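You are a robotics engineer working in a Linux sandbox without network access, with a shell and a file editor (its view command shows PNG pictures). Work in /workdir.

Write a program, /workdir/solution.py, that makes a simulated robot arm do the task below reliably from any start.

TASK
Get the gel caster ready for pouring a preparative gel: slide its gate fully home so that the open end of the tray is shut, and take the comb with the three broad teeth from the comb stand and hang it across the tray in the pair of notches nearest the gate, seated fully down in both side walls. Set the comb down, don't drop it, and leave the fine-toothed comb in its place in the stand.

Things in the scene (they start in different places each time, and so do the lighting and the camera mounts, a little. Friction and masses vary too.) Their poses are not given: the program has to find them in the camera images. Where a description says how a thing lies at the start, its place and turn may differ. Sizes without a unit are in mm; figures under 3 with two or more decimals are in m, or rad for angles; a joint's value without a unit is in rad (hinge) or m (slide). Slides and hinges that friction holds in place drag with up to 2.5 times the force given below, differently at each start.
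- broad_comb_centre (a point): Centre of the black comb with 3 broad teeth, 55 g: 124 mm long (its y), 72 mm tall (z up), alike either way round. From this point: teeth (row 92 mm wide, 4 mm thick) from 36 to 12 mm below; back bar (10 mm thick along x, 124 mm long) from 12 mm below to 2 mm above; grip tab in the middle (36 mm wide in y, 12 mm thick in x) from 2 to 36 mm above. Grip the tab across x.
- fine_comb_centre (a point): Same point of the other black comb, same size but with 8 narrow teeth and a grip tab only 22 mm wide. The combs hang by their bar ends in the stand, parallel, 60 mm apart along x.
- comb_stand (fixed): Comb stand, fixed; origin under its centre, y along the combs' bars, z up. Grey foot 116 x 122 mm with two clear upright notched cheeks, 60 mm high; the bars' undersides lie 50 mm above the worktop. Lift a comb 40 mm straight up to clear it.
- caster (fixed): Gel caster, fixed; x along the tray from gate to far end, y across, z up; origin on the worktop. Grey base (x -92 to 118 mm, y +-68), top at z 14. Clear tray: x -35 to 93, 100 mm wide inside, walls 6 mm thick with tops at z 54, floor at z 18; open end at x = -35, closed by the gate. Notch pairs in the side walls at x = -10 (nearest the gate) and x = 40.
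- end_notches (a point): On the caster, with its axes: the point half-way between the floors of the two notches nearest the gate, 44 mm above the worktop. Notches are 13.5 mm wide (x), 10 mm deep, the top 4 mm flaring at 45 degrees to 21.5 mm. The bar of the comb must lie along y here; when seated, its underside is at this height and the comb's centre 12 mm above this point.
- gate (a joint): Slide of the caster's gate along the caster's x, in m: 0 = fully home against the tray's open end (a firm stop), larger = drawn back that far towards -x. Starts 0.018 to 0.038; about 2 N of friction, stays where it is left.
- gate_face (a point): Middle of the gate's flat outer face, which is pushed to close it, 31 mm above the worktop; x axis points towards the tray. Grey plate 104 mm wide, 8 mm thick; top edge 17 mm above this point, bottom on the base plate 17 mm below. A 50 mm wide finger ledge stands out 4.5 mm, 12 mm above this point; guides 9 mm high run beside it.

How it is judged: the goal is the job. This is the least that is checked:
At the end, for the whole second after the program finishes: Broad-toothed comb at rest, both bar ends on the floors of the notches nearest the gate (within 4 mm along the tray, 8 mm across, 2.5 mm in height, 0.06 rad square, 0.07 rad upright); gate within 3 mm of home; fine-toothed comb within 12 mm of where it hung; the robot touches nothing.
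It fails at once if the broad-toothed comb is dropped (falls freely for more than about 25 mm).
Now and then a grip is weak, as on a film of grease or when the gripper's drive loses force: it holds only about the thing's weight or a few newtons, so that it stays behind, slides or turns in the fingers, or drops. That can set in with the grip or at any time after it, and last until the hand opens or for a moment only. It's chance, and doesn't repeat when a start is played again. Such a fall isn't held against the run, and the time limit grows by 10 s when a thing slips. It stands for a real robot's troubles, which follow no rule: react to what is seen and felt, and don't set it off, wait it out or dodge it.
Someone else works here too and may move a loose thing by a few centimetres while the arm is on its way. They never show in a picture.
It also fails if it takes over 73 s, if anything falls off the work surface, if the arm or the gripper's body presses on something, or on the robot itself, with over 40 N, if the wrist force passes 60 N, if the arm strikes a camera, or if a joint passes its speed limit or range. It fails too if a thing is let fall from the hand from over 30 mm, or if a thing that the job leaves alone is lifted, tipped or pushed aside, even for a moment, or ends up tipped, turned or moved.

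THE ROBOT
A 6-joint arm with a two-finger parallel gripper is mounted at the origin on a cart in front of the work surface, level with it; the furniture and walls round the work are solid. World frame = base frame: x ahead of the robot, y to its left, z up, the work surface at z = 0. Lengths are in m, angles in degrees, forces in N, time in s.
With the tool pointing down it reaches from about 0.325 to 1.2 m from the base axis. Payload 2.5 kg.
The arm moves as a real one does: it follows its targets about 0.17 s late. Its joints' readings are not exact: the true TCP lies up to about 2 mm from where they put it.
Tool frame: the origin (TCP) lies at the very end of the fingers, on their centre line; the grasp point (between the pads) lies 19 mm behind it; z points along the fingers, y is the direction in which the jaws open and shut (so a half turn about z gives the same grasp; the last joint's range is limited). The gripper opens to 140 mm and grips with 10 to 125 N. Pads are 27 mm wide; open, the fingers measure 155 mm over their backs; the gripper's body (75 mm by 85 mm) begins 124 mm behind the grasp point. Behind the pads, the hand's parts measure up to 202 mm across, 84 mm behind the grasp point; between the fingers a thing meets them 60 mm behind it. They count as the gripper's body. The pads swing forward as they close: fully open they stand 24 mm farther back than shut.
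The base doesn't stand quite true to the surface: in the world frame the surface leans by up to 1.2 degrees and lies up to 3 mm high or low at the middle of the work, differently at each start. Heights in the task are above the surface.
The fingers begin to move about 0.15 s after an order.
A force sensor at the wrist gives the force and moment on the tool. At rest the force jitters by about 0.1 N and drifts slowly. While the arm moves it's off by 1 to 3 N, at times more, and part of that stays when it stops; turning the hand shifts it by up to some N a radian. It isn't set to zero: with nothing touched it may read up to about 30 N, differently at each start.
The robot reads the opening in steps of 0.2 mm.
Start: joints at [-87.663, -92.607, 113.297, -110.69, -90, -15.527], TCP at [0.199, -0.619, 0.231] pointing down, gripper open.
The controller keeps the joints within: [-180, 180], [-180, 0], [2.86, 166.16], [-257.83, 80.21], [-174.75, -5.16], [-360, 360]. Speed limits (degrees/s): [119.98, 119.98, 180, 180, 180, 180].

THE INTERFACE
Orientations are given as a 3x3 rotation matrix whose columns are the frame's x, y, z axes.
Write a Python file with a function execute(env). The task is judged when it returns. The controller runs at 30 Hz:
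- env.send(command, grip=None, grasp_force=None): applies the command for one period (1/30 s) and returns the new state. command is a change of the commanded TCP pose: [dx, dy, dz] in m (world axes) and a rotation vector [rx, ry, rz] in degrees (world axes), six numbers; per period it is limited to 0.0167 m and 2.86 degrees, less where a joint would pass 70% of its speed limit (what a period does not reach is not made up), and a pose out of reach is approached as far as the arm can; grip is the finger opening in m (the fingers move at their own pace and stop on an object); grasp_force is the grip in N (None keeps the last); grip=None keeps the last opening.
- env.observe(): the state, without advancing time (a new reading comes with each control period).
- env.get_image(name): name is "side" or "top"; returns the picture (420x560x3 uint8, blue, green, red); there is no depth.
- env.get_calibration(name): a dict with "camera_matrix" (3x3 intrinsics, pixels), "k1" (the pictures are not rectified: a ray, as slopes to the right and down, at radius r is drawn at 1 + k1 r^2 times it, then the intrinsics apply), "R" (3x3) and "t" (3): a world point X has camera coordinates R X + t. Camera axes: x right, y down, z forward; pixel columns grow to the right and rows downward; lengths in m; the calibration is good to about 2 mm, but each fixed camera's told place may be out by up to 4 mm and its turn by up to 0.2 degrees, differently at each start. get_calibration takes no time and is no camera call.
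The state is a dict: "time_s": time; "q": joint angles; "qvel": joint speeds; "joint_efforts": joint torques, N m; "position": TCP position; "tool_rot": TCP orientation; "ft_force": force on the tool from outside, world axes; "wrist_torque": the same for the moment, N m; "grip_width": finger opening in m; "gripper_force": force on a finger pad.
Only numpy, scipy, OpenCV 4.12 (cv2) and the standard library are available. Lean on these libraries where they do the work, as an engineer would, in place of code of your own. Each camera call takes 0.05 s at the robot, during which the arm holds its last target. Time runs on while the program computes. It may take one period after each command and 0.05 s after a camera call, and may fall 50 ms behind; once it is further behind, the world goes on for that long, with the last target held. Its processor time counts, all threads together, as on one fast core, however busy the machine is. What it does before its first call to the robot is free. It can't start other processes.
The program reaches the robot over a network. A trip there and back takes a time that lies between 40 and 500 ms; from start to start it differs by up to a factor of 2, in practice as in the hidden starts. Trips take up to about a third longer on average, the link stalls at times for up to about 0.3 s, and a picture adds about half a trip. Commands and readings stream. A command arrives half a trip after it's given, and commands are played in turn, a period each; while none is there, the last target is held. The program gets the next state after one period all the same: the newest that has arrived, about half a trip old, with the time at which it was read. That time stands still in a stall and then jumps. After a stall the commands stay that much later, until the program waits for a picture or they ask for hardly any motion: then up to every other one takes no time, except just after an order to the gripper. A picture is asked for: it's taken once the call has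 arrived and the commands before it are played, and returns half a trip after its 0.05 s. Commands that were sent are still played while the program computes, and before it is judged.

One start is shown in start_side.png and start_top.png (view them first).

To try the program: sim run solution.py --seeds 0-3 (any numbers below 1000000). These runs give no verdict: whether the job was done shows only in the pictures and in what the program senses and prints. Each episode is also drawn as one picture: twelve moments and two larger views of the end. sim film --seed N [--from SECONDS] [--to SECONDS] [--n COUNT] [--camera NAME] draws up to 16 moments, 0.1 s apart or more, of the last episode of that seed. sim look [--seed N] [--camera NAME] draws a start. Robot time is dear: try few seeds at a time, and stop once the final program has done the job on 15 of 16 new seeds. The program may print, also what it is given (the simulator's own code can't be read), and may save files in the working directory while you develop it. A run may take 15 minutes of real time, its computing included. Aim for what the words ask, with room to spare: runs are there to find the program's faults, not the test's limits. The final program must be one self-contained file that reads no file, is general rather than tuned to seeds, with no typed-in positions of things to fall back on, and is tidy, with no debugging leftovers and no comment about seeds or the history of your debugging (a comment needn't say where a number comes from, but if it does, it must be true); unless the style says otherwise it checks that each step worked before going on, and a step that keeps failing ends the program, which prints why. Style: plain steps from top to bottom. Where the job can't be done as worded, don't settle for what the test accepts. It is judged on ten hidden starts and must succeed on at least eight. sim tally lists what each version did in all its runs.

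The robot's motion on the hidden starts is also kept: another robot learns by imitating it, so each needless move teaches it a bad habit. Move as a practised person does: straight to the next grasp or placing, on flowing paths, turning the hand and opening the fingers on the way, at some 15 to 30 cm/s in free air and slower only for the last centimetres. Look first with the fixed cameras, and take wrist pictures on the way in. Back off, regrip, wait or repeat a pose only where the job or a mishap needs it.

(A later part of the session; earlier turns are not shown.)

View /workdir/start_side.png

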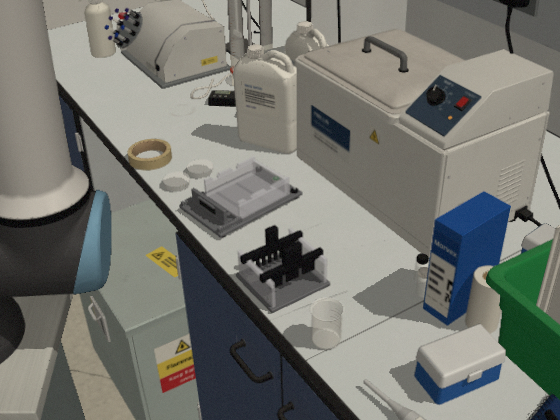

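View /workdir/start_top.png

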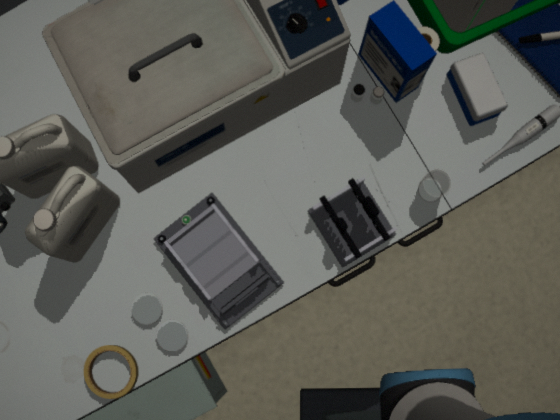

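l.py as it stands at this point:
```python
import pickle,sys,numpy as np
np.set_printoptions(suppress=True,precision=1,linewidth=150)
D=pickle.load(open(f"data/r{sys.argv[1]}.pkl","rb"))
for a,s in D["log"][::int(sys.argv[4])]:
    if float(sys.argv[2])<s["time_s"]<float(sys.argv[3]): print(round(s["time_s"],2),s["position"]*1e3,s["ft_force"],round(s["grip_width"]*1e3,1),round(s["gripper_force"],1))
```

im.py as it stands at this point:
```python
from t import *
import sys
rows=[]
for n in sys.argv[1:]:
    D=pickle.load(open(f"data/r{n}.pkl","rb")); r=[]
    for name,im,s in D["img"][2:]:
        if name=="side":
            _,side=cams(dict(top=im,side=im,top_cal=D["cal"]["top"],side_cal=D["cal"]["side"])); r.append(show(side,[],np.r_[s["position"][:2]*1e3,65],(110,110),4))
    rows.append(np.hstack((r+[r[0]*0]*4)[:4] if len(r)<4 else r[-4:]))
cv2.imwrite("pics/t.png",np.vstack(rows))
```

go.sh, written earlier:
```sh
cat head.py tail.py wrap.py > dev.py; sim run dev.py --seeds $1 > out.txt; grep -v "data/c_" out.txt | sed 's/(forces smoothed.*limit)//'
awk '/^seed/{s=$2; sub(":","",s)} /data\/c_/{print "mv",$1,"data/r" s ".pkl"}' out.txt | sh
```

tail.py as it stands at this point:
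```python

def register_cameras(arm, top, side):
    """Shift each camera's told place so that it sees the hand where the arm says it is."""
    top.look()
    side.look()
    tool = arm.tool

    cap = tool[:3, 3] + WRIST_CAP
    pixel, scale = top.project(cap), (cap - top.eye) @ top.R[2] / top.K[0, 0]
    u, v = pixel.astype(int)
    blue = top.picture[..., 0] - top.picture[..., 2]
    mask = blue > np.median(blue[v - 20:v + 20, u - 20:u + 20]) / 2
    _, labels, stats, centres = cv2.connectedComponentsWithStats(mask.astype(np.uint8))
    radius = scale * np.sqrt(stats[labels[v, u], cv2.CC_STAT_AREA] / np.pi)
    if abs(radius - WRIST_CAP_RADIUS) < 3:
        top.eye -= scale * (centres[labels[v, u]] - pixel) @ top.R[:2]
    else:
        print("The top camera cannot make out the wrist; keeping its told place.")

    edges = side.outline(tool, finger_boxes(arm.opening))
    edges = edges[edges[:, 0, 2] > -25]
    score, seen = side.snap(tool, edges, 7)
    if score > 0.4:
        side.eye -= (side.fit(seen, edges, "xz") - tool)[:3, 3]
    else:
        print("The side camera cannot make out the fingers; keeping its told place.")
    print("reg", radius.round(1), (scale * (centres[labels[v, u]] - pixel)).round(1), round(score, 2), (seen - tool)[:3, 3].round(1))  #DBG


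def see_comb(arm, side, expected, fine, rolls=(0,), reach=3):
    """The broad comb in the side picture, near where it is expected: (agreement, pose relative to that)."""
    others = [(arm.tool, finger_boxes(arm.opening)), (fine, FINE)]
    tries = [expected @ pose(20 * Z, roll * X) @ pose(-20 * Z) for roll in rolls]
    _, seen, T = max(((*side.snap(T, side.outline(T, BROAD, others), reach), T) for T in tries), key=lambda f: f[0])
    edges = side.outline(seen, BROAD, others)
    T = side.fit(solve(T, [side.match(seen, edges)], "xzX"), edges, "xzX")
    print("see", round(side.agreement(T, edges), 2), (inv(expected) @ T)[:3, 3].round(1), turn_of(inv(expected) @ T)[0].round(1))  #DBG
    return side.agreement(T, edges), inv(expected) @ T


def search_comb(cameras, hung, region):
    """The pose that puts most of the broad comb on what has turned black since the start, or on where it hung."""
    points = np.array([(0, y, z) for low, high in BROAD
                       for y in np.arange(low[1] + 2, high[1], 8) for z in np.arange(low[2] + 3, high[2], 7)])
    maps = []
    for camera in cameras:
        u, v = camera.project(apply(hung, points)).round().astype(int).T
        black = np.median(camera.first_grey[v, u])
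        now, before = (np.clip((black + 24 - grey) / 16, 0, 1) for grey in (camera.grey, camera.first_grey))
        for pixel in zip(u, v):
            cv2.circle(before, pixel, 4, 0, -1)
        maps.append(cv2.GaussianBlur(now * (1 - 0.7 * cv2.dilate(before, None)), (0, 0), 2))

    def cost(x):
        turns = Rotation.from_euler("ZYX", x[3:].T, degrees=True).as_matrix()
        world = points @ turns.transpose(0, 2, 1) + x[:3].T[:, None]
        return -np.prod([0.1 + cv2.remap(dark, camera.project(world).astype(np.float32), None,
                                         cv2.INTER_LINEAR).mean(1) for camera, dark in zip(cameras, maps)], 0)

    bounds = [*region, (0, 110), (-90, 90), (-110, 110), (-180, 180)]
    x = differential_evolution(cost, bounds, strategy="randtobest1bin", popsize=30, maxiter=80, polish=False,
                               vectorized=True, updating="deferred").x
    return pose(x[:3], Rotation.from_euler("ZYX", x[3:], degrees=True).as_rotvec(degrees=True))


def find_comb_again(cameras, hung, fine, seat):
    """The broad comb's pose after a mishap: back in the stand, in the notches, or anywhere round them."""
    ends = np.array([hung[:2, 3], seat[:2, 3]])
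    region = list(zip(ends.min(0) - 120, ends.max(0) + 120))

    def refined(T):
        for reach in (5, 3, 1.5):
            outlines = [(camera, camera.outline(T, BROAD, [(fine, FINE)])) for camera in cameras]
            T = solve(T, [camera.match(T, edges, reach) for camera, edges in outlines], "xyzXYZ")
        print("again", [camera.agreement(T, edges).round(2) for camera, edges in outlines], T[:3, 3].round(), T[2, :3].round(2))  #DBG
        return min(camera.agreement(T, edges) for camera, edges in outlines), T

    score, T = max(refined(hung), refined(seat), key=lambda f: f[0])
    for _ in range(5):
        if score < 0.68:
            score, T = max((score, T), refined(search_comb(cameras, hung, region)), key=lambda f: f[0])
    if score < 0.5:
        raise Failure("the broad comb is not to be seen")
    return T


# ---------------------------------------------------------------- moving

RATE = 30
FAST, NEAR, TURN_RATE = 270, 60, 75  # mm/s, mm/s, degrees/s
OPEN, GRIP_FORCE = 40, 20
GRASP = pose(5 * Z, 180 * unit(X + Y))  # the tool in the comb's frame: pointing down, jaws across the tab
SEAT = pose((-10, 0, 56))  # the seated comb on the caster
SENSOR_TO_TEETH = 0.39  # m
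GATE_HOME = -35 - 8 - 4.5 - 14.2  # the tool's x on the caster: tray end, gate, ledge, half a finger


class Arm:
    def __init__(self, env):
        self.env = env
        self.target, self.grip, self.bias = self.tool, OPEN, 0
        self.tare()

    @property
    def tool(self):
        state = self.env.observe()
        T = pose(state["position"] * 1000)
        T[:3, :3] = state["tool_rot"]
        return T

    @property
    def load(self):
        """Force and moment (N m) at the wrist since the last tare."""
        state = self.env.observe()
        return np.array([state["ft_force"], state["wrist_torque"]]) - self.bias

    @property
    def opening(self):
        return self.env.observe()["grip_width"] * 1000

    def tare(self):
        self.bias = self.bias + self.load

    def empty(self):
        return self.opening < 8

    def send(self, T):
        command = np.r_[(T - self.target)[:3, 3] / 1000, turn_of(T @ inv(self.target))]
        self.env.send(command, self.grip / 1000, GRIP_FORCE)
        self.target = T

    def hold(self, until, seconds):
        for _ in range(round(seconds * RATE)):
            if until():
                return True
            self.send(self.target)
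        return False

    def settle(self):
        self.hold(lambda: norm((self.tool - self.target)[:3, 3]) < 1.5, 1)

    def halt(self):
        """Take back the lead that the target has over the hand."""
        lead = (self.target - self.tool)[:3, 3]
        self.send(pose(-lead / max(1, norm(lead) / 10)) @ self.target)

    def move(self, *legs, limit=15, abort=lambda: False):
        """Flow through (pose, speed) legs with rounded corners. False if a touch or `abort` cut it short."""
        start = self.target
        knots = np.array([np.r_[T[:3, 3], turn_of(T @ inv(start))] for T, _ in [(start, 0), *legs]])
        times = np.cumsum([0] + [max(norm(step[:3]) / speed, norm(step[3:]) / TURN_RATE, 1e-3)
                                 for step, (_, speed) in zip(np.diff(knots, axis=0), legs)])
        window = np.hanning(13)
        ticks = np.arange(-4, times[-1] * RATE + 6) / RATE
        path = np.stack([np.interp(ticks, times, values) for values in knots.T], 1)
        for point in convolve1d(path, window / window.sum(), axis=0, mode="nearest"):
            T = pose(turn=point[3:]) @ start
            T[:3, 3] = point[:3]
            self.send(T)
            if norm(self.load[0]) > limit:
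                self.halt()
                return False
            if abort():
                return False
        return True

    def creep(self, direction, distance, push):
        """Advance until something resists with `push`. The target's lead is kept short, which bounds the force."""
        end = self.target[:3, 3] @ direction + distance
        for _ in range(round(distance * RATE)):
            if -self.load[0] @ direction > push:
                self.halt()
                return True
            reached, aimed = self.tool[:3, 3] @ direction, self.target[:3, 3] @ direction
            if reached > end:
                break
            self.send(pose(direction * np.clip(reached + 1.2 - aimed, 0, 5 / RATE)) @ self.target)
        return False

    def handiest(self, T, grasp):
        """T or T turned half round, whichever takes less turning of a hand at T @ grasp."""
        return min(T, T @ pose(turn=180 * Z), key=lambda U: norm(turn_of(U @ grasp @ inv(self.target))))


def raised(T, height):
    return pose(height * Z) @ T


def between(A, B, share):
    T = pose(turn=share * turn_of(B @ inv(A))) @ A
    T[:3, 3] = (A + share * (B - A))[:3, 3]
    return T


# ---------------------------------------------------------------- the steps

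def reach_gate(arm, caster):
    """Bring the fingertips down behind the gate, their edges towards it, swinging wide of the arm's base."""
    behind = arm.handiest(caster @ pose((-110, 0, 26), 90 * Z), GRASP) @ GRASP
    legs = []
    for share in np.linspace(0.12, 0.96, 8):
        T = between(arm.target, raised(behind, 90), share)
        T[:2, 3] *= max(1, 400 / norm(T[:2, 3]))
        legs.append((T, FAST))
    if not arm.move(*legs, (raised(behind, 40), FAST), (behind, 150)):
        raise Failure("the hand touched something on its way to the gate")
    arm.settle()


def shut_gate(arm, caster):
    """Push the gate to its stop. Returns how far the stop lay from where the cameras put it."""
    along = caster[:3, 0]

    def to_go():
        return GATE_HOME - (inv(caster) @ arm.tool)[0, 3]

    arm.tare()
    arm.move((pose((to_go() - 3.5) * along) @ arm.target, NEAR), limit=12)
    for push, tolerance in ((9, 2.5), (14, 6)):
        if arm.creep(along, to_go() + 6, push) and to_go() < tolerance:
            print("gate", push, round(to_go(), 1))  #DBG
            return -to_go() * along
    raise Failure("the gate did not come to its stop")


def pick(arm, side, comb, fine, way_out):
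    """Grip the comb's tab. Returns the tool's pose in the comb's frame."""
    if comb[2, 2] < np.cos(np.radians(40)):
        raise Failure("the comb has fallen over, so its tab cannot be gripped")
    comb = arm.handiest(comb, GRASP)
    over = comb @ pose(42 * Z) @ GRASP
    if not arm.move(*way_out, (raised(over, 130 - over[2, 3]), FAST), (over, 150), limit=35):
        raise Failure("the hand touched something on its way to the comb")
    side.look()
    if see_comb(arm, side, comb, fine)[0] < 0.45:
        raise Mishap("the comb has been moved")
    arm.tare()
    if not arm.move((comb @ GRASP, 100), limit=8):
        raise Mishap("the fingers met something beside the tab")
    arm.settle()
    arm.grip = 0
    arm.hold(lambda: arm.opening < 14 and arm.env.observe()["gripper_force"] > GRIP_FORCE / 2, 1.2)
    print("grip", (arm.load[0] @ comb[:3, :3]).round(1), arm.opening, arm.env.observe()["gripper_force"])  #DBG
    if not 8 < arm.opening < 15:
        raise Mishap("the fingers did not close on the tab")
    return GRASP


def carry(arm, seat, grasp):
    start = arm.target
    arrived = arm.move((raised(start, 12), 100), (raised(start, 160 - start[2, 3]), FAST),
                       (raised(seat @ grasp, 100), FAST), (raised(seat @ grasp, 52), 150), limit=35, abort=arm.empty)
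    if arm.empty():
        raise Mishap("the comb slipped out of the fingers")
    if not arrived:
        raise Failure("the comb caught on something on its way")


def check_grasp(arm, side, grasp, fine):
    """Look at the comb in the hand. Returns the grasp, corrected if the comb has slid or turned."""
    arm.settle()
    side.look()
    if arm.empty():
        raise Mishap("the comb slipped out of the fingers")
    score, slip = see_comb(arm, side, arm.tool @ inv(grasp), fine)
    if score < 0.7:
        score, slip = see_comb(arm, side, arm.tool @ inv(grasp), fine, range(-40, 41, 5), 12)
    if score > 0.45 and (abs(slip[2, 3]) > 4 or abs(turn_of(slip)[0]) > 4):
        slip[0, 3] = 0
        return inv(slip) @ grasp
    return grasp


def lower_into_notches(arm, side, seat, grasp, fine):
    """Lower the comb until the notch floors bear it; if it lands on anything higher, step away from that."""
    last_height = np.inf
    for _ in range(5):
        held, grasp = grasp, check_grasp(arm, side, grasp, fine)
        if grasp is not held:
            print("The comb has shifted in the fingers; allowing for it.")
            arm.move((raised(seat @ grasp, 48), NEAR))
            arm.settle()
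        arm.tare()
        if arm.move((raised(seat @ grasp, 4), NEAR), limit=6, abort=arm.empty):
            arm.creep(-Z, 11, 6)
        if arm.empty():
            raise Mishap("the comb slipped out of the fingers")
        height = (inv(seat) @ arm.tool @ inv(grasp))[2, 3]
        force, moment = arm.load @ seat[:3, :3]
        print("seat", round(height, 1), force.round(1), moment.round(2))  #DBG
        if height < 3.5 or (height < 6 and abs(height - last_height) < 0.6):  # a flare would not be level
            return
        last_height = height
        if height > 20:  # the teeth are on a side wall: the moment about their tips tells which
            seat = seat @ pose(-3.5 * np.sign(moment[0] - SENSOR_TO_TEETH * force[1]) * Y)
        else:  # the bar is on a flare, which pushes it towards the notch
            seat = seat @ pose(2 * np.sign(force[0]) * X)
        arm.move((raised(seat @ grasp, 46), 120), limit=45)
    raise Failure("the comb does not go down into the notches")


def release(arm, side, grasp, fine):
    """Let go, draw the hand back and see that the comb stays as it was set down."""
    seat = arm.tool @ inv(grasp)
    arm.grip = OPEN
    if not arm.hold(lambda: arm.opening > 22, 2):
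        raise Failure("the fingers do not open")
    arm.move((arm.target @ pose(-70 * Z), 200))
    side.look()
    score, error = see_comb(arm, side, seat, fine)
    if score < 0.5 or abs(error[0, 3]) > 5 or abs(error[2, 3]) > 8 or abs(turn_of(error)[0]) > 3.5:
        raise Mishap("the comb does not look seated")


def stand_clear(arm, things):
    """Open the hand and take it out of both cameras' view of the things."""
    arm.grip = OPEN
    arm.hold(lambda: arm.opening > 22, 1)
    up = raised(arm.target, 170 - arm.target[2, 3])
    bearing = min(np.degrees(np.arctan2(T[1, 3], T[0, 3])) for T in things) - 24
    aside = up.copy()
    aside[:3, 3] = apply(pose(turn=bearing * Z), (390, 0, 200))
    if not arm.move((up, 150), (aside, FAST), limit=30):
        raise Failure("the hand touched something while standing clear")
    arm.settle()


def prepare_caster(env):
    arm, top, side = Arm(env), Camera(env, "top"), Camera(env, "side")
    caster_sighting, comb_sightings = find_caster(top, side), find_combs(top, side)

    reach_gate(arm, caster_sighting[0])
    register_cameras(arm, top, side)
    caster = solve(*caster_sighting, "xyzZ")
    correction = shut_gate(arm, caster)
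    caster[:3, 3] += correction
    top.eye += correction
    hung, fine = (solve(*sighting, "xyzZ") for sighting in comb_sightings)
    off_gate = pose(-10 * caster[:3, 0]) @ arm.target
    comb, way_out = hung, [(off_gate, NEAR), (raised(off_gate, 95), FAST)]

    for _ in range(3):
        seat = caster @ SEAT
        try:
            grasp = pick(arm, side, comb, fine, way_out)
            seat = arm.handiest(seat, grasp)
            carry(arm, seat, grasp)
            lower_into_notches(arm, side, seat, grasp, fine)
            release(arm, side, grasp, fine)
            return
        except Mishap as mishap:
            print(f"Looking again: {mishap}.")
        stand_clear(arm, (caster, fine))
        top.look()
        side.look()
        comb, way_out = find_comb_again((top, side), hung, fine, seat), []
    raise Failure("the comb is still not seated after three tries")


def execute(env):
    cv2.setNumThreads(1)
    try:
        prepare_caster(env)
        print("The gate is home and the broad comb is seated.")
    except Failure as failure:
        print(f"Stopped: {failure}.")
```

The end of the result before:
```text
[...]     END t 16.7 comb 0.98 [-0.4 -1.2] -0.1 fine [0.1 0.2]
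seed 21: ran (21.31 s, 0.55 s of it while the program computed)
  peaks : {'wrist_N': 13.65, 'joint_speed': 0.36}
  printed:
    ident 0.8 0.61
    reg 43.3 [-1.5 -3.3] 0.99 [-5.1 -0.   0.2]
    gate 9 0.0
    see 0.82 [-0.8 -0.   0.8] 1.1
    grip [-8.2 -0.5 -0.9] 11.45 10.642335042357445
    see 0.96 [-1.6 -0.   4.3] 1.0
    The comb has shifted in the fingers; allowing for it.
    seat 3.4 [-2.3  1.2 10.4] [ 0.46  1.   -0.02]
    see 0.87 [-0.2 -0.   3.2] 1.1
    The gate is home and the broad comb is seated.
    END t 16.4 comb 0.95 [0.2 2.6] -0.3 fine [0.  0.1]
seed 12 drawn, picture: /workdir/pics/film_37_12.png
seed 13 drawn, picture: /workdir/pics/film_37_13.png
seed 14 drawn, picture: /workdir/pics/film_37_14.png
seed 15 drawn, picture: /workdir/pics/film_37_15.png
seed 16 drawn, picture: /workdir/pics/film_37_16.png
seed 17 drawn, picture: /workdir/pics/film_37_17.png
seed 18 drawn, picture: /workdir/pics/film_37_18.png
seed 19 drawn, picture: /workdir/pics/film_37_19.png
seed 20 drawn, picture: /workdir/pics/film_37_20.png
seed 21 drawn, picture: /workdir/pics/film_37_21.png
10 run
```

```bash
cd /workdir; python3 l.py 14 11 18.5 6; python3 im.py 14 21 18
```

View /workdir/pics/t.png

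View /workdir/pics/film_37_14.png

```text
11.06 [500.7 222.9  65. ] [ 4.8  4.  -2. ] 19.7 0.0
11.25 [500.8 222.9  65.1] [ 4.5  4.  -0.5] 11.2 21.4
11.45 [500.6 222.9  66. ] [ 4.7  4.1 -3.2] 11.7 6.8
11.67 [500.3 222.9  85.7] [ 4.7  4.3 -3.2] 11.7 6.6
11.85 [500.9 223.8 125.9] [ 5.3  3.7 -2.5] 11.7 6.6
12.06 [496.9 238.6 155.2] [ 4.3  3.1 -1.8] 11.7 6.6
12.26 [488.7 266.2 159.3] [ 4.9  5.1 -2.6] 11.7 6.6
12.46 [480.1 296.1 159.5] [ 5.1  3.9 -3.1] 11.7 6.6
12.66 [471.6 326.2 159.3] [ 4.8  3.5 -2.1] 11.7 6.6
12.85 [463.9 353.6 157.8] [ 6.3  5.2 -1.4] 11.7 6.6
13.06 [459.9 367.9 140.6] [ 3.9  4.6 -3.3] 11.7 6.6
13.27 [458.9 369.6 117.7] [ 5.   3.7 -3.7] 11.7 6.6
13.64 [458.9 369.8 111.1] [ 4.8  3.8 -2.5] 11.7 6.6
13.84 [459.  369.8 110.9] [ 5.   3.5 -2.5] 11.7 6.6
14.04 [459.1 369.8 106.4] [ 5.2  4.1 -2.7] 11.7 6.6
14.23 [459.  369.8  96.2] [ 5.4  4.4 -2.7] 11.7 6.6
14.43 [459.  369.8  84.3] [ 4.8  4.  -2.5] 11.7 6.6
14.63 [459.  369.8  72.4] [ 4.7  3.  -2.9] 11.7 6.6
14.84 [458.9 369.8  64.5] [ 5.   3.9 -2.8] 11.7 6.6
15.03 [458.9 369.8  63.2] [ 4.8  3.6 -2.5] 11.7 6.6
15.24 [459.  369.8  62.4] [ 4.8  3.8 -2.4] 11.7 6.6
15.44 [459.  369.8  61.5] [ 4.9  3.9 -2.5] 11.7 6.6
15.63 [459.  369.8  60.7] [ 5.1  3.9 -2.6] 11.7 6.6
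15.83 [459.  369.8  59.8] [ 4.8  3.9 -2.5] 11.7 6.6
16.03 [459.  369.8  58.9] [ 4.7  3.9 -2.6] 11.7 6.6
16.24 [459.  369.8  58. ] [ 4.9  3.7 -2.5] 11.7 6.6
16.44 [459.1 369.8  57.2] [ 4.7  3.3 -1.4] 11.7 6.7
16.63 [459.  369.8  56.4] [ 4.7  3.7 -1.5] 11.7 6.6
16.83 [459.  369.8  55.5] [ 4.4  3.4 -1.2] 11.7 6.6
17.04 [459.  369.8  54.7] [ 4.4  3.6 -1.3] 11.7 6.6
17.24 [459.  369.8  53.8] [ 4.6  3.6 -1.4] 11.9 6.6
17.44 [459.  369.8  52.9] [ 4.6  3.8 -1.4] 11.9 6.6
17.63 [459.  369.8  52.1] [ 4.5  3.5 -1.5] 11.9 6.6
17.84 [459.  369.8  51.3] [ 4.4  3.5 -1.5] 11.9 6.6
18.03 [459.  369.8  50.9] [ 4.8  3.8 -2.1] 38.9 0.0
18.23 [458.9 369.8  51.4] [ 5.   3.8 -2.8] 40.1 0.0
18.43 [458.7 369.7  65.3] [ 4.7  3.4 -3.8] 40.1 0.0
```

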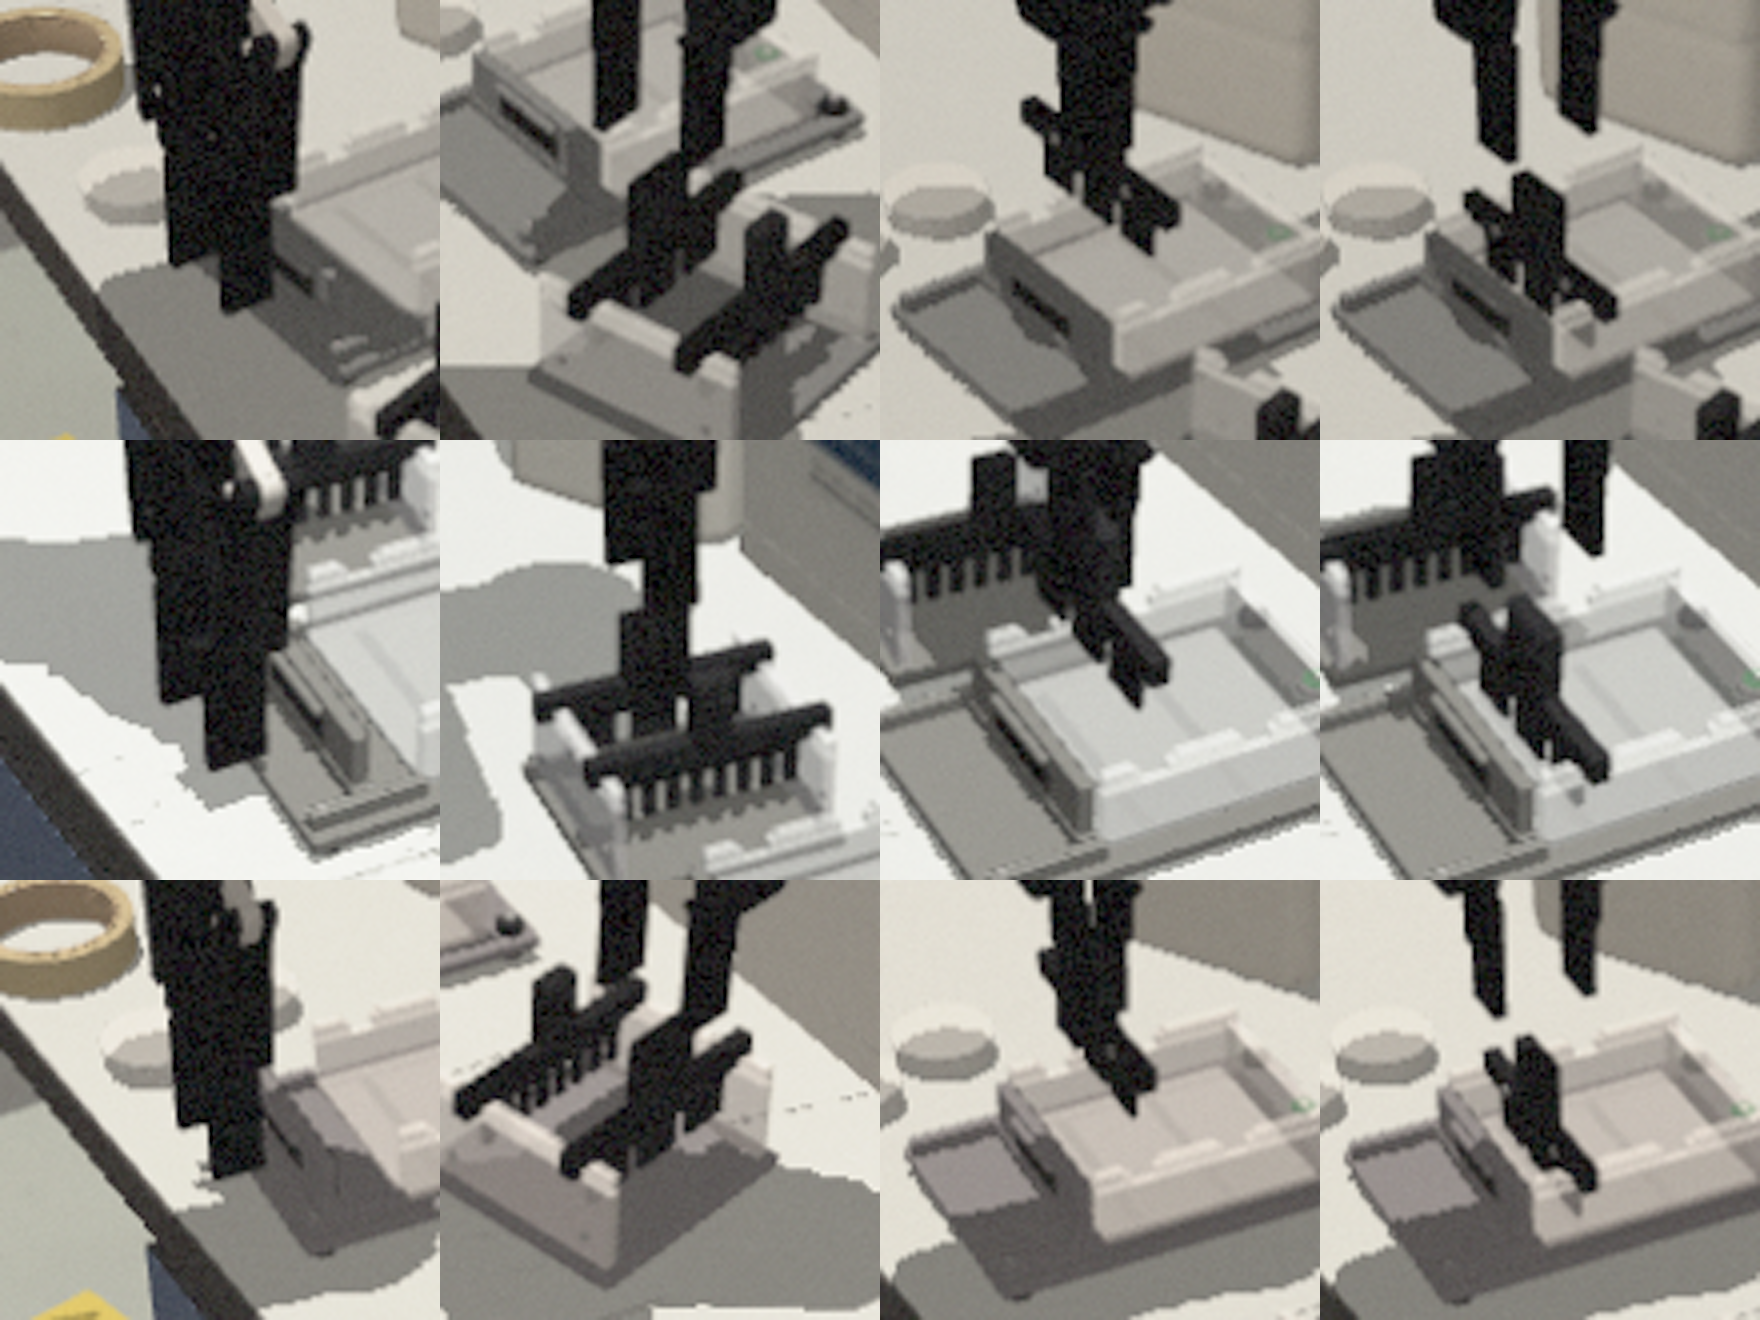

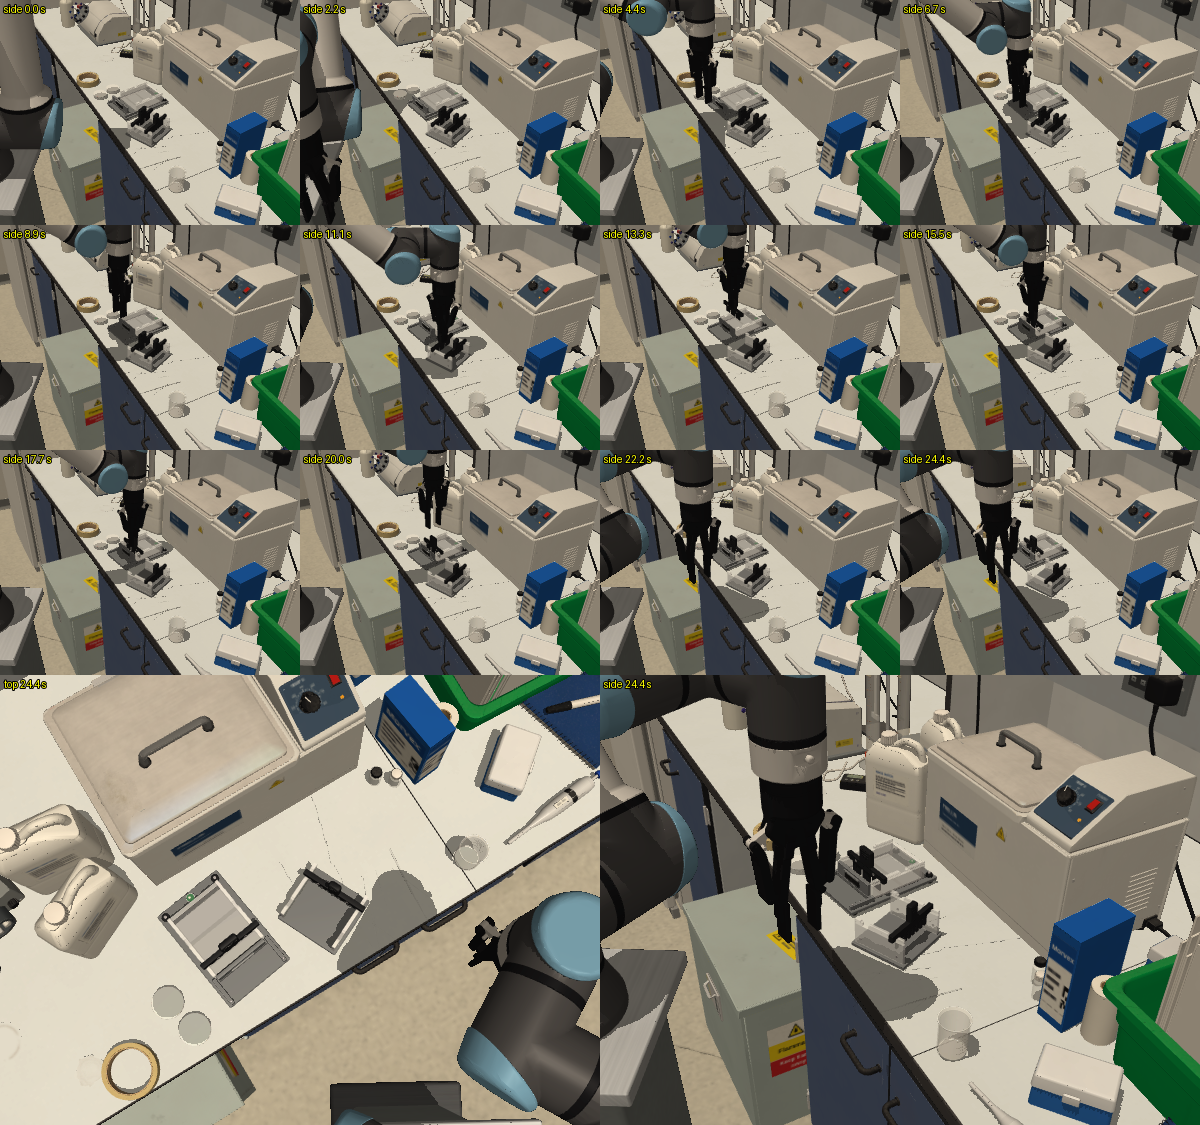

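```bash
cd /workdir; python3 - <<'E'
s=open("tail.py").read()
def rep(a,b):
    global s
    assert s.count(a)==1,a
    s=s.replace(a,b)
rep('''    def send(self, T):''','''    def firm(self):
        return 8 < self.opening < 14 and self.env.observe()["gripper_force"] > 0.6 * GRIP_FORCE

    def send(self, T):''')
rep('''    def halt(self):''','''    def open(self):
        self.grip = OPEN
        if not self.hold(lambda: self.opening > 22, 2):
            raise Failure("the fingers do not open")

    def close(self):
        self.grip = 0
        self.hold(self.firm, 1.2)
        if not 8 < self.opening < 15:
            raise Mishap("the fingers did not close on the tab")

    def halt(self):''')
a=s.index("    arm.grip = 0\n"); b=s.index("def check_grasp")
s=s[:a]+'''    arm.close()


def carry(arm, seat):
    """Take the comb over the notches. A grip that fades as the comb lifts off is set down and taken afresh."""
    start = arm.target
    legs = [(raised(start, 12), 100), (raised(start, 160 - start[2, 3]), FAST),
            (raised(seat @ GRASP, 100), FAST), (raised(seat @ GRASP, 52), 150)]
    for may_regrip in (True, False):
        def faded():
            return may_regrip and not arm.firm() and norm((arm.target - start)[:2, 3]) < 2

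        arrived = arm.move(*legs, limit=35, abort=lambda: arm.empty() or faded())
        if arm.empty():
            raise Mishap("the comb slipped out of the fingers")
        if arrived:
            return
        if not faded():
            raise Failure("the comb caught on something on its way")
        print("The grip is weak; taking it again.")
        if not arm.move((raised(start, 1), NEAR), limit=20, abort=arm.empty):
            raise Mishap("the comb did not go back to where it was")
        arm.settle()
        arm.open()
        arm.close()


'''+s[b:]
rep('''"""Grip the comb's tab. Returns the tool's pose in the comb's frame."""''','''"""Go by the legs `way_out` to the comb, see that it is still there, and grip its tab."""''')
rep("(abs(slip[2, 3]) > 4 or","(not -3 < slip[2, 3] < 7 or")
rep('''def lower_into_notches(arm, side, seat, grasp, fine):
    """Lower the comb until the notch floors bear it; if it lands on anything higher, step away from that."""
    last_height = np.inf''','''def lower_into_notches(arm, side, seat, fine):
    """Lower the comb until the notch floors bear it, stepping off anything higher. Returns the comb's pose."""
    grasp, last_height = GRASP, np.inf''')
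rep("would not be level\n            return\n","would not be level\n            return arm.tool @ inv(grasp)\n")
rep('''def release(arm, side, grasp, fine):''','''def release(arm, side, comb, fine):''')
rep('''    seat = arm.tool @ inv(grasp)
    arm.grip = OPEN
    if not arm.hold(lambda: arm.opening > 22, 2):
        raise Failure("the fingers do not open")
    arm.move((arm.target @ pose(-70 * Z), 200))
''','''    arm.open()
    if not arm.move((arm.target @ pose(-70 * Z), 200)):
        raise Mishap("the fingers caught on the comb")
''')
rep("see_comb(arm, side, seat, fine)","see_comb(arm, side, comb, fine)")
rep('''    arm.grip = OPEN
    arm.hold(lambda: arm.opening > 22, 1)
''','''    arm.open()
''')
a=s.index("            grasp = pick("); b=s.index("            return\n        except")
s=s[:a]+'''            pick(arm, side, comb, fine, way_out)
            seat = arm.handiest(seat)
            carry(arm, seat)
            comb = lower_into_notches(arm, side, seat, fine)
            release(arm, side, comb, fine)
'''+s[b:]
rep('''find_comb_again((top, side), hung, fine, seat), []
''','''find_comb_again((top, side), hung, fine, seat), []
        if is_seated(comb, seat):
            return
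''')
rep('''def prepare_caster''','''def is_seated(comb, seat):
    error = abs(inv(seat) @ comb)
    return all(error[:3, 3] < (2.5, 5, 2.5)) and all(np.diag(error) > np.cos(np.radians(2.5)))


def prepare_caster''')
rep('''    def handiest(self, T, grasp):
        """T or T turned half round, whichever takes less turning of a hand at T @ grasp."""''','''    def handiest(self, T):
        """T or T turned half round, whichever the hand turns less to grasp."""''')
rep("U @ grasp @ inv","U @ GRASP @ inv"); rep("90 * Z), GRASP) @","90 * Z)) @"); rep("handiest(comb, GRASP)","handiest(comb)")
open("tail.py","w").write(s)
E
cat > inj.py <<'E'

_lower,_carry,_n=lower_into_notches,carry,[0]
def lower_into_notches(arm,side,seat,fine):
    _n[0]+=1
    if MODE=="y": seat=seat@pose(6.5*Y)
    if MODE=="-y": seat=seat@pose(-6.5*Y)
    if MODE=="x": seat=seat@pose(4.5*X)
    if MODE=="lean" and _n[0]==1:
        arm.move((raised(seat@pose(25*X,8*Z)@GRASP,50),NEAR),(raised(seat@pose(25*X,8*Z)@GRASP,11),NEAR)); arm.settle(); raise Mishap("injected")
    if MODE=="roll" and _n[0]==1:
        s=seat@pose(40*Y)@GRASP
        arm.move((raised(s,50),NEAR),(raised(s,24),15),limit=40); arm.settle(); arm.move((raised(s,60),NEAR),(raised(seat@GRASP,52),NEAR),limit=50)
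    return _lower(arm,side,seat,fine)
_c=[0]
def carry(arm,seat):
    _c[0]+=1
    if MODE=="stay" and _c[0]==1: raise Mishap("injected")
    if MODE=="weak":
        z=arm.tool[2,3]; f=arm.firm; o=arm.open
        arm.firm=lambda: f() and arm.tool[2,3]<z+5
        def op(): arm.firm=f; o()
        arm.open=op
    return _carry(arm,seat)
E
sed 's/cat head.py tail.py wrap.py > dev.py/(cat head.py tail.py; echo "MODE=\\"$2\\""; cat inj.py wrap.py) > dev.py/' go.sh > goi.sh
for a in "12 y" "13 -y" "15 x" "16 lean" "17 roll" "18 stay" "19 weak"; do echo "== $a"; sh goi.sh $a | grep -v "ident\|reg \|1 run\|printed"; done
```

```text
== 12 y
seed 12: ran (25.99 s, 0.63 s of it while the program computed)
  peaks : {'wrist_N': 31.61, 'joint_speed': 0.51}
    gate 9 1.3
    see 0.85 [-0.2 -0.   0.3] -0.7
    see 0.98 [-0.7 -0.  -4.1] -1.6
    The comb has shifted in the fingers; allowing for it.
    seat 20.3 [ -2.  -10.4  24.7] [-2.63  0.87  0.12]
    see 0.65 [-2.7  0.   0.8] 2.6
    see 0.96 [-0.4  3.3  1.3] 8.1
    The comb has shifted in the fingers; allowing for it.
    seat -0.4 [-1.   2.3  7.8] [ 0.27  0.53 -0.16]
    see 0.9 [ 0.1 -0.  -0.2] -1.0
    The gate is home and the broad comb is seated.
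    END t 20.6 comb 0.98 [-0.2  3.7] -0.2 fine [0.  0.1]
seed 12 drawn, picture: /workdir/pics/film_38_12.png
== 13 -y
seed 13: ran (32.14 s, 0.48 s of it while the program computed)
  peaks : {'wrist_N': 37.51, 'joint_speed': 0.48}
    gate 9 0.5
    see 0.82 [-0.4  0.   0.4] 0.5
    see 0.99 [-0.1  0.   0.5] 0.1
    seat 12.8 [-0.5  7.5  2.8] [ 2.98 -0.01  0.  ]
    see 0.98 [-0.2 -0.   0.7] 0.6
    seat 20.2 [-0.4  5.6 15.5] [ 1.39  0.17 -0.03]
    see 0.91 [ 1.7  0.  -0.2] -7.7
    The comb has shifted in the fingers; allowing for it.
    seat 18.5 [-1.7  6.6 17.5] [ 2.2   0.41 -0.01]
    see 0.98 [ 2.8 -0.1 -0.9] -8.0
    The comb has shifted in the fingers; allowing for it.
    seat 15.9 [-0.7  8.7 26. ] [4.62 0.29 0.03]
    see 0.99 [ 4.1 -0.2 -0.3] -9.4
    The comb has shifted in the fingers; allowing for it.
    seat 22.8 [ 5.7  3.1 16.8] [ 3.14 -2.35 -0.66]
    Stopped: the comb does not go down into the notches.
    END t 26.1 comb 0.16 [-3.4  3.4] 0.4 fine [-0.  -0.1]
seed 13 drawn, picture: /workdir/pics/film_39_13.png
== 15 x
seed 15: ran (25.1 s, 0.62 s of it while the program computed)
  peaks : {'wrist_N': 16.32, 'joint_speed': 0.51}
    gate 9 -0.2
    see 0.84 [-0.1 -0.   0. ] -0.1
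    see 0.97 [0.  0.  1.4] -0.4
    seat 5.5 [-4.  -0.6  7.3] [-0.24  1.44  0.02]
    see 0.97 [-0.1 -0.   0.4] -0.4
    seat -1.7 [-1.7 -0.   8. ] [-0.21  0.74  0.28]
    see 0.87 [-0.6  0.   0.3] -0.5
    The gate is home and the broad comb is seated.
    END t 20.3 comb 0.94 [-1.6 -0.4] -0.1 fine [-0. -0.]
seed 15 drawn, picture: /workdir/pics/film_40_15.png
== 16 lean
seed 16: ran (24.87 s, 1.64 s of it while the program computed)
  peaks : {'wrist_N': 17.38, 'joint_speed': 0.56}
    gate 9 -0.5
    see 0.82 [ 0.1 -0.   0. ] 0.3
    Looking again: injected.
    again [np.float32(0.01), np.float32(0.09)] [615. 128.  63.] [0.04 0.05 1.  ]
    again [np.float32(0.12), np.float32(0.2)] [466. 362.  65.] [ 0.01 -0.1   1.  ]
    again [np.float32(0.79), np.float32(0.4)] [488. 380.  63.] [ 0.22  0.73 -0.65]
    again [np.float32(0.8), np.float32(0.41)] [488. 380.  63.] [ 0.22  0.73 -0.65]
    again [np.float32(0.79), np.float32(0.4)] [488. 379.  63.] [ 0.22  0.73 -0.65]
    again [np.float32(0.79), np.float32(0.43)] [488. 379.  65.] [ 0.21  0.7  -0.68]
    again [np.float32(0.81), np.float32(0.44)] [487. 380.  64.] [ 0.22  0.71 -0.67]
    Stopped: the broad comb is not to be seen.
    END t 21.5 comb 0.09 [-2.9 -5.4] -0.3 fine [0.  0.1]
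seed 16 drawn, picture: /workdir/pics/film_41_16.png
== 17 roll
seed 17: ran (26.33 s, 0.69 s of it while the program computed)
  peaks : {'wrist_N': 17.38, 'joint_speed': 0.51}
    gate 9 -0.2
    see 0.83 [-0.2 -0.   0.2] -0.3
    see 0.98 [-0.1 -0.   1.5] -0.6
    seat -2.3 [ 2.1 -1.4  8.9] [-0.42 -0.7  -0.  ]
    see 0.88 [-0.3 -0.   1. ] -0.5
    The gate is home and the broad comb is seated.
    END t 21.5 comb 0.95 [-0.6  0.4] -0.3 fine [-0.1 -0.1]
seed 17 drawn, picture: /workdir/pics/film_42_17.png
== 18 stay
seed 18: ran (29.61 s, 0.78 s of it while the program computed)
  peaks : {'wrist_N': 18.64, 'joint_speed': 0.37}
    gate 9 1.0
    see 0.84 [-1.4 -0.   1.8] -0.6
    Looking again: injected.
    again [np.float32(0.92), np.float32(0.87)] [636. 151.  62.] [ 0.02 -0.03  1.  ]
    again [np.float32(0.14), np.float32(0.04)] [448. 346.  58.] [-0.03  0.07  1.  ]
    see 0.85 [-0.8  0.   1.2] 0.6
    see 0.98 [-1.1 -0.   2.2] 0.5
    seat -4.1 [1.4 1.2 8.1] [ 0.07 -0.58  0.09]
    see 0.88 [-0.3  0.   1.4] 0.1
    The gate is home and the broad comb is seated.
    END t 24.5 comb 0.97 [-1.1 -0.8] -0.3 fine [-0.1  0. ]
seed 18 drawn, picture: /workdir/pics/film_43_18.png
== 19 weak
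seed 19: ran (25.72 s, 0.61 s of it while the program computed)
  peaks : {'wrist_N': 19.92, 'joint_speed': 0.55}
    gate 9 1.2
    see 0.89 [-0.3  0.  -0.1] -0.9
    The grip is weak; taking it again.
    see 0.98 [-1.1  0.   1.2] -1.2
    seat 0.0 [-2.8 -1.5  8.8] [-0.1   0.99  0.13]
    see 0.88 [-0.3 -0.  -0.1] -0.2
    The gate is home and the broad comb is seated.
    END t 20.4 comb 0.95 [-0.2  1.6] 0.1 fine [-0.   0.1]
seed 19 drawn, picture: /workdir/pics/film_44_19.png
```

View /workdir/pics/film_41_16.png

```bash
cd /workdir; cp data/r16.pkl data/lean16.pkl; python3 l.py 12 10.8 14 3
```

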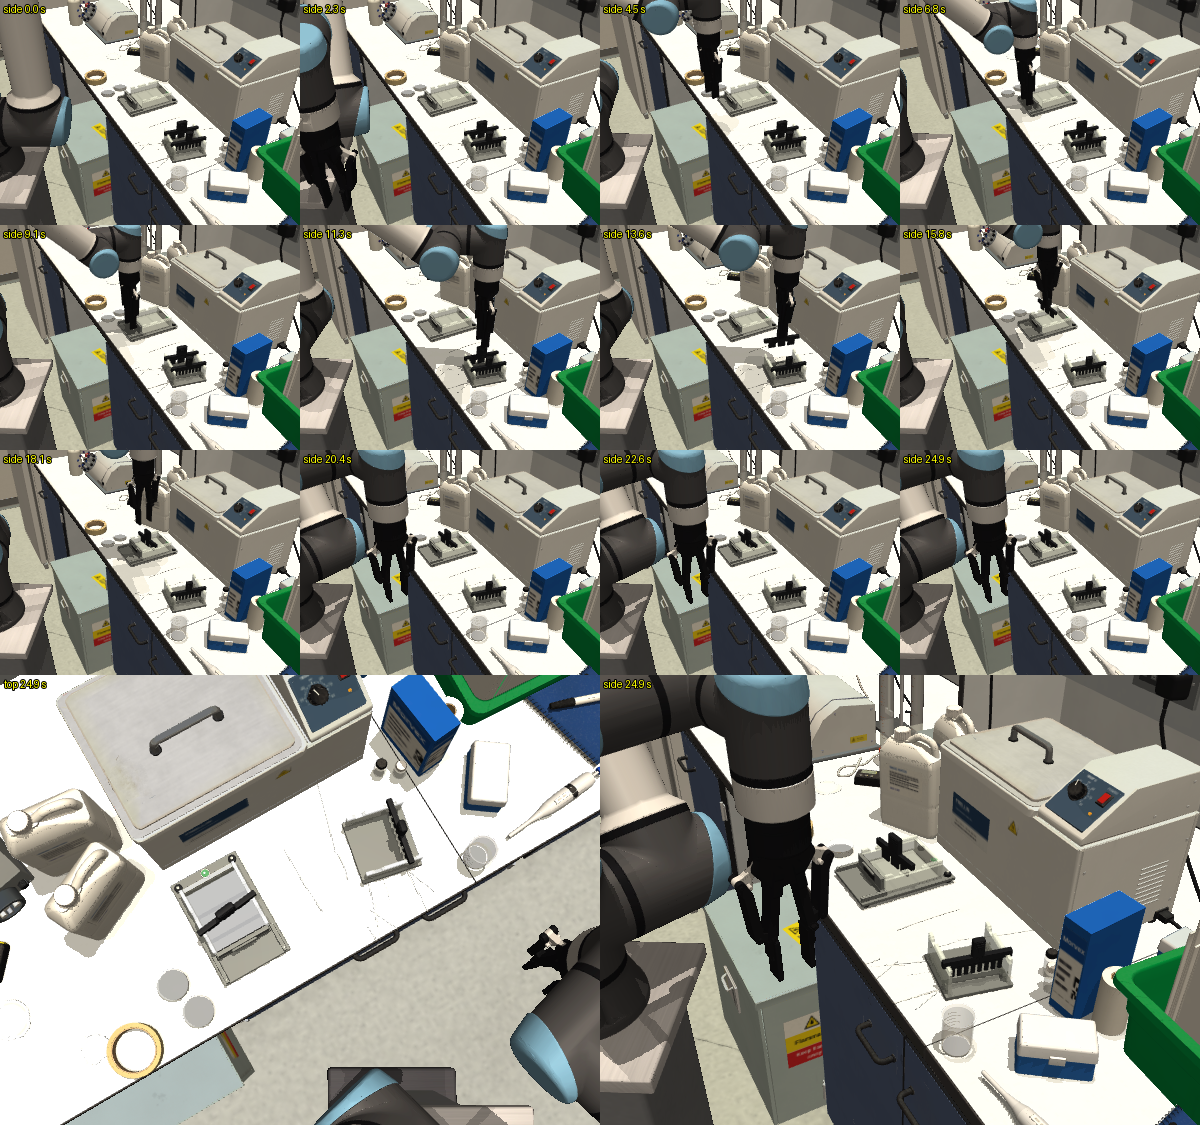

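```text
10.9 [535.6 159.7  67.5] [ 3.1 10.3 -2.4] 40.1 0.0
11.0 [535.6 159.6  67.4] [ 3.2 10.2 -2.3] 37.6 0.0
11.1 [535.6 159.6  67.4] [ 3.  10.1 -1.5] 13.5 1.1
11.2 [535.7 159.7  67.4] [ 2.9 10.4 -1.3] 11.2 22.3
11.3 [535.7 159.7  67.4] [ 2.8 10.4 -1.3] 11.2 22.3
11.4 [535.6 159.6  67.6] [ 2.9 10.5 -3.4] 11.2 22.2
11.5 [535.4 159.6  69.3] [ 3.  10.1 -4. ] 11.2 22.2
11.6 [535.2 159.6  76.2] [ 2.8 10.3 -3.5] 11.2 22.2
11.7 [535.3 159.6  91.1] [ 2.5 11.2 -4. ] 11.2 22.2
11.79 [535.7 159.8 110.8] [ 2.6 10.2 -4.5] 11.2 22.2
11.9 [535.5 161.7 134.9] [ 4.6 10.1 -2.1] 11.2 22.2
12.0 [533.4 168.  150.1] [ 4.   8.3 -1.5] 11.2 22.2
12.1 [529.4 179.  156.9] [ 4.   9.4 -1.5] 11.2 22.1
12.19 [524.8 191.3 159. ] [ 2.6 10.5 -3.2] 11.7 6.5
12.3 [519.2 206.8 159.8] [ 4.5 11.  -2.7] 10.8 28.0
12.4 [514.  221.4 160. ] [ 3.4  9.9 -3.8] 10.8 28.0
12.5 [508.8 236.1 160.1] [ 4.  10.6 -2.7] 10.8 28.0
12.6 [503.7 250.8 160.1] [ 2.4 11.2 -2. ] 10.8 28.0
12.7 [498.4 265.5 160.2] [ 3.8 11.5 -4.4] 10.8 28.0
12.8 [493.2 280.2 160.2] [ 2.8 10.3 -1.7] 10.8 28.0
12.88 [489.5 290.9 159.8] [ 3.9 10.9 -1.2] 10.8 28.0
13.0 [484.7 304.8 155.3] [ 3.9 11.  -2.9] 10.8 28.0
13.1 [482.6 310.3 148.1] [ 3.5 11.  -2. ] 10.8 28.0
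13.2 [482.  312.5 138.1] [ 4.   9.9 -2.6] 10.8 28.0
13.3 [481.6 313.2 126.5] [ 3.7 10.5 -4.2] 10.8 28.0
13.39 [481.2 313.3 118.5] [ 3.6 10.5 -4.2] 10.8 28.0
13.5 [481.2 313.3 114. ] [ 3.4  9.7 -3.6] 10.8 28.0
13.8 [481.3 313.4 112.3] [ 3.6 10.1 -3. ] 10.8 28.0
13.9 [481.3 313.4 112.3] [ 3.5 10.1 -2.8] 10.8 28.0
```

```bash
cd /workdir; python3 - <<'E'
s=open("tail.py").read()
def rep(a,b):
    global s
    assert s.count(a)==1,a
    s=s.replace(a,b)
rep('''    return pose(x[:3], Rotation.from_euler("ZYX", x[3:], degrees=True).as_rotvec(degrees=True))
''','''    found = pose(x[:3], Rotation.from_euler("ZYX", x[3:], degrees=True).as_rotvec(degrees=True))
    # Blackness settles the comb's plane; its outline settles how it is turned in that plane.
    return max((found @ pose(turn=roll * X) for roll in range(0, 360, 12)),
               key=lambda T: sum(camera.snap(T, camera.outline(T, BROAD), 5)[0] for camera in cameras))
''')
rep("    for _ in range(5):\n        if score < 0.68","    for _ in range(4):\n        if score < 0.68")
rep("SENSOR_TO_TEETH = 0.39  # m\n","")
a=s.index("    def load(self)"); b=s.index("    @property\n    def opening")
s=s[:a]+'''    def force(self):
        """Force on the tool since the last tare."""
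        return self.env.observe()["ft_force"] - self.bias

'''+s[b:]
s=s.replace("self.load[0]","self.force").replace("self.bias + self.load","self.bias + self.force")
rep("force, moment = arm.load @","force = arm.force @"); rep(", moment.round(2))",")")
a=s.index("        if height > 20:"); b=s.index("        else:  # the bar")
s=s[:a]+'''        if height > 11 or abs(force[1]) > abs(force[0]):  # the teeth met a side wall, which pushes them inwards
            seat = seat @ pose(4 * np.sign(force[1]) * Y)
'''+s[b:]
rep("    if score < 0.7:\n","    if score < 0.8 or abs(turn_of(slip)[0]) > 3:\n")
open("tail.py","w").write(s)
E
for a in "13 -y" "16 lean" "20 y"; do echo "== $a"; sh goi.sh $a | grep -v "ident\|reg \|1 run\|printed"; done
```

```text
== 13 -y
seed 13: ran (27.09 s, 0.61 s of it while the program computed)
  peaks : {'wrist_N': 17.98, 'joint_speed': 0.48}
    gate 9 0.6
    see 0.82 [-0.6 -0.   0.5] 0.6
    see 0.99 [-0.2 -0.   1.1] 0.0
    seat 10.7 [-0.3  7.8  2.7]
    see 0.98 [-0.  -0.   0.9] 0.7
    seat -1.9 [-2.4  0.5  8.1]
    see 0.89 [0.  0.  0.7] 0.7
    The gate is home and the broad comb is seated.
    END t 21.3 comb 0.95 [-0.4 -2.1] -0.4 fine [ 0. -0.]
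seed 13 drawn, picture: /workdir/pics/film_45_13.png
== 16 lean
seed 16: ran (36.73 s, 0.96 s of it while the program computed)
  peaks : {'wrist_N': 17.18, 'joint_speed': 0.56}
    gate 9 -0.6
    see 0.82 [ 0.  -0.   0.1] 0.4
    Looking again: injected.
    again [np.float32(0.01), np.float32(0.09)] [615. 127.  63.] [0.05 0.05 1.  ]
    again [np.float32(0.12), np.float32(0.2)] [466. 362.  65.] [ 0.01 -0.09  1.  ]
    again [np.float32(0.98), np.float32(0.92)] [489. 381.  67.] [-0.01 -0.01  1.  ]
    see 0.92 [-0.4 -0.   0.5] 0.0
    see 0.98 [-0.6  0.   0.7] 0.1
    seat -1.5 [-2.9  0.4  9.7]
    see 0.9 [0.1 0.  0.3] -0.5
    The gate is home and the broad comb is seated.
    END t 30.7 comb 0.99 [ 0.  -0.1] -0.1 fine [-0.1  0.1]
seed 16 drawn, picture: /workdir/pics/film_46_16.png
== 20 y
seed 20: ran (24.26 s, 0.88 s of it while the program computed)
  peaks : {'wrist_N': 20.31, 'joint_speed': 0.35}
    gate 9 1.8
    see 0.82 [-0.6  0.   1. ] 0.7
    see 0.97 [-0.5 -0.   0.9] 0.4
    seat 21.0 [-0.3 -4.2 12.8]
    see 0.96 [-3.4  0.1 -1.1] 9.5
    see 0.98 [-1.2  3.2  1.6] 10.0
    The comb has shifted in the fingers; allowing for it.
    seat 0.8 [ 2.1 -5.4  8.6]
    see 0.87 [-0.7  0.  -1.3] 1.2
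    The gate is home and the broad comb is seated.
    END t 19.0 comb 0.98 [-0.9 -2.6] 0.1 fine [0.  0.2]
seed 20 drawn, picture: /workdir/pics/film_47_20.png
```

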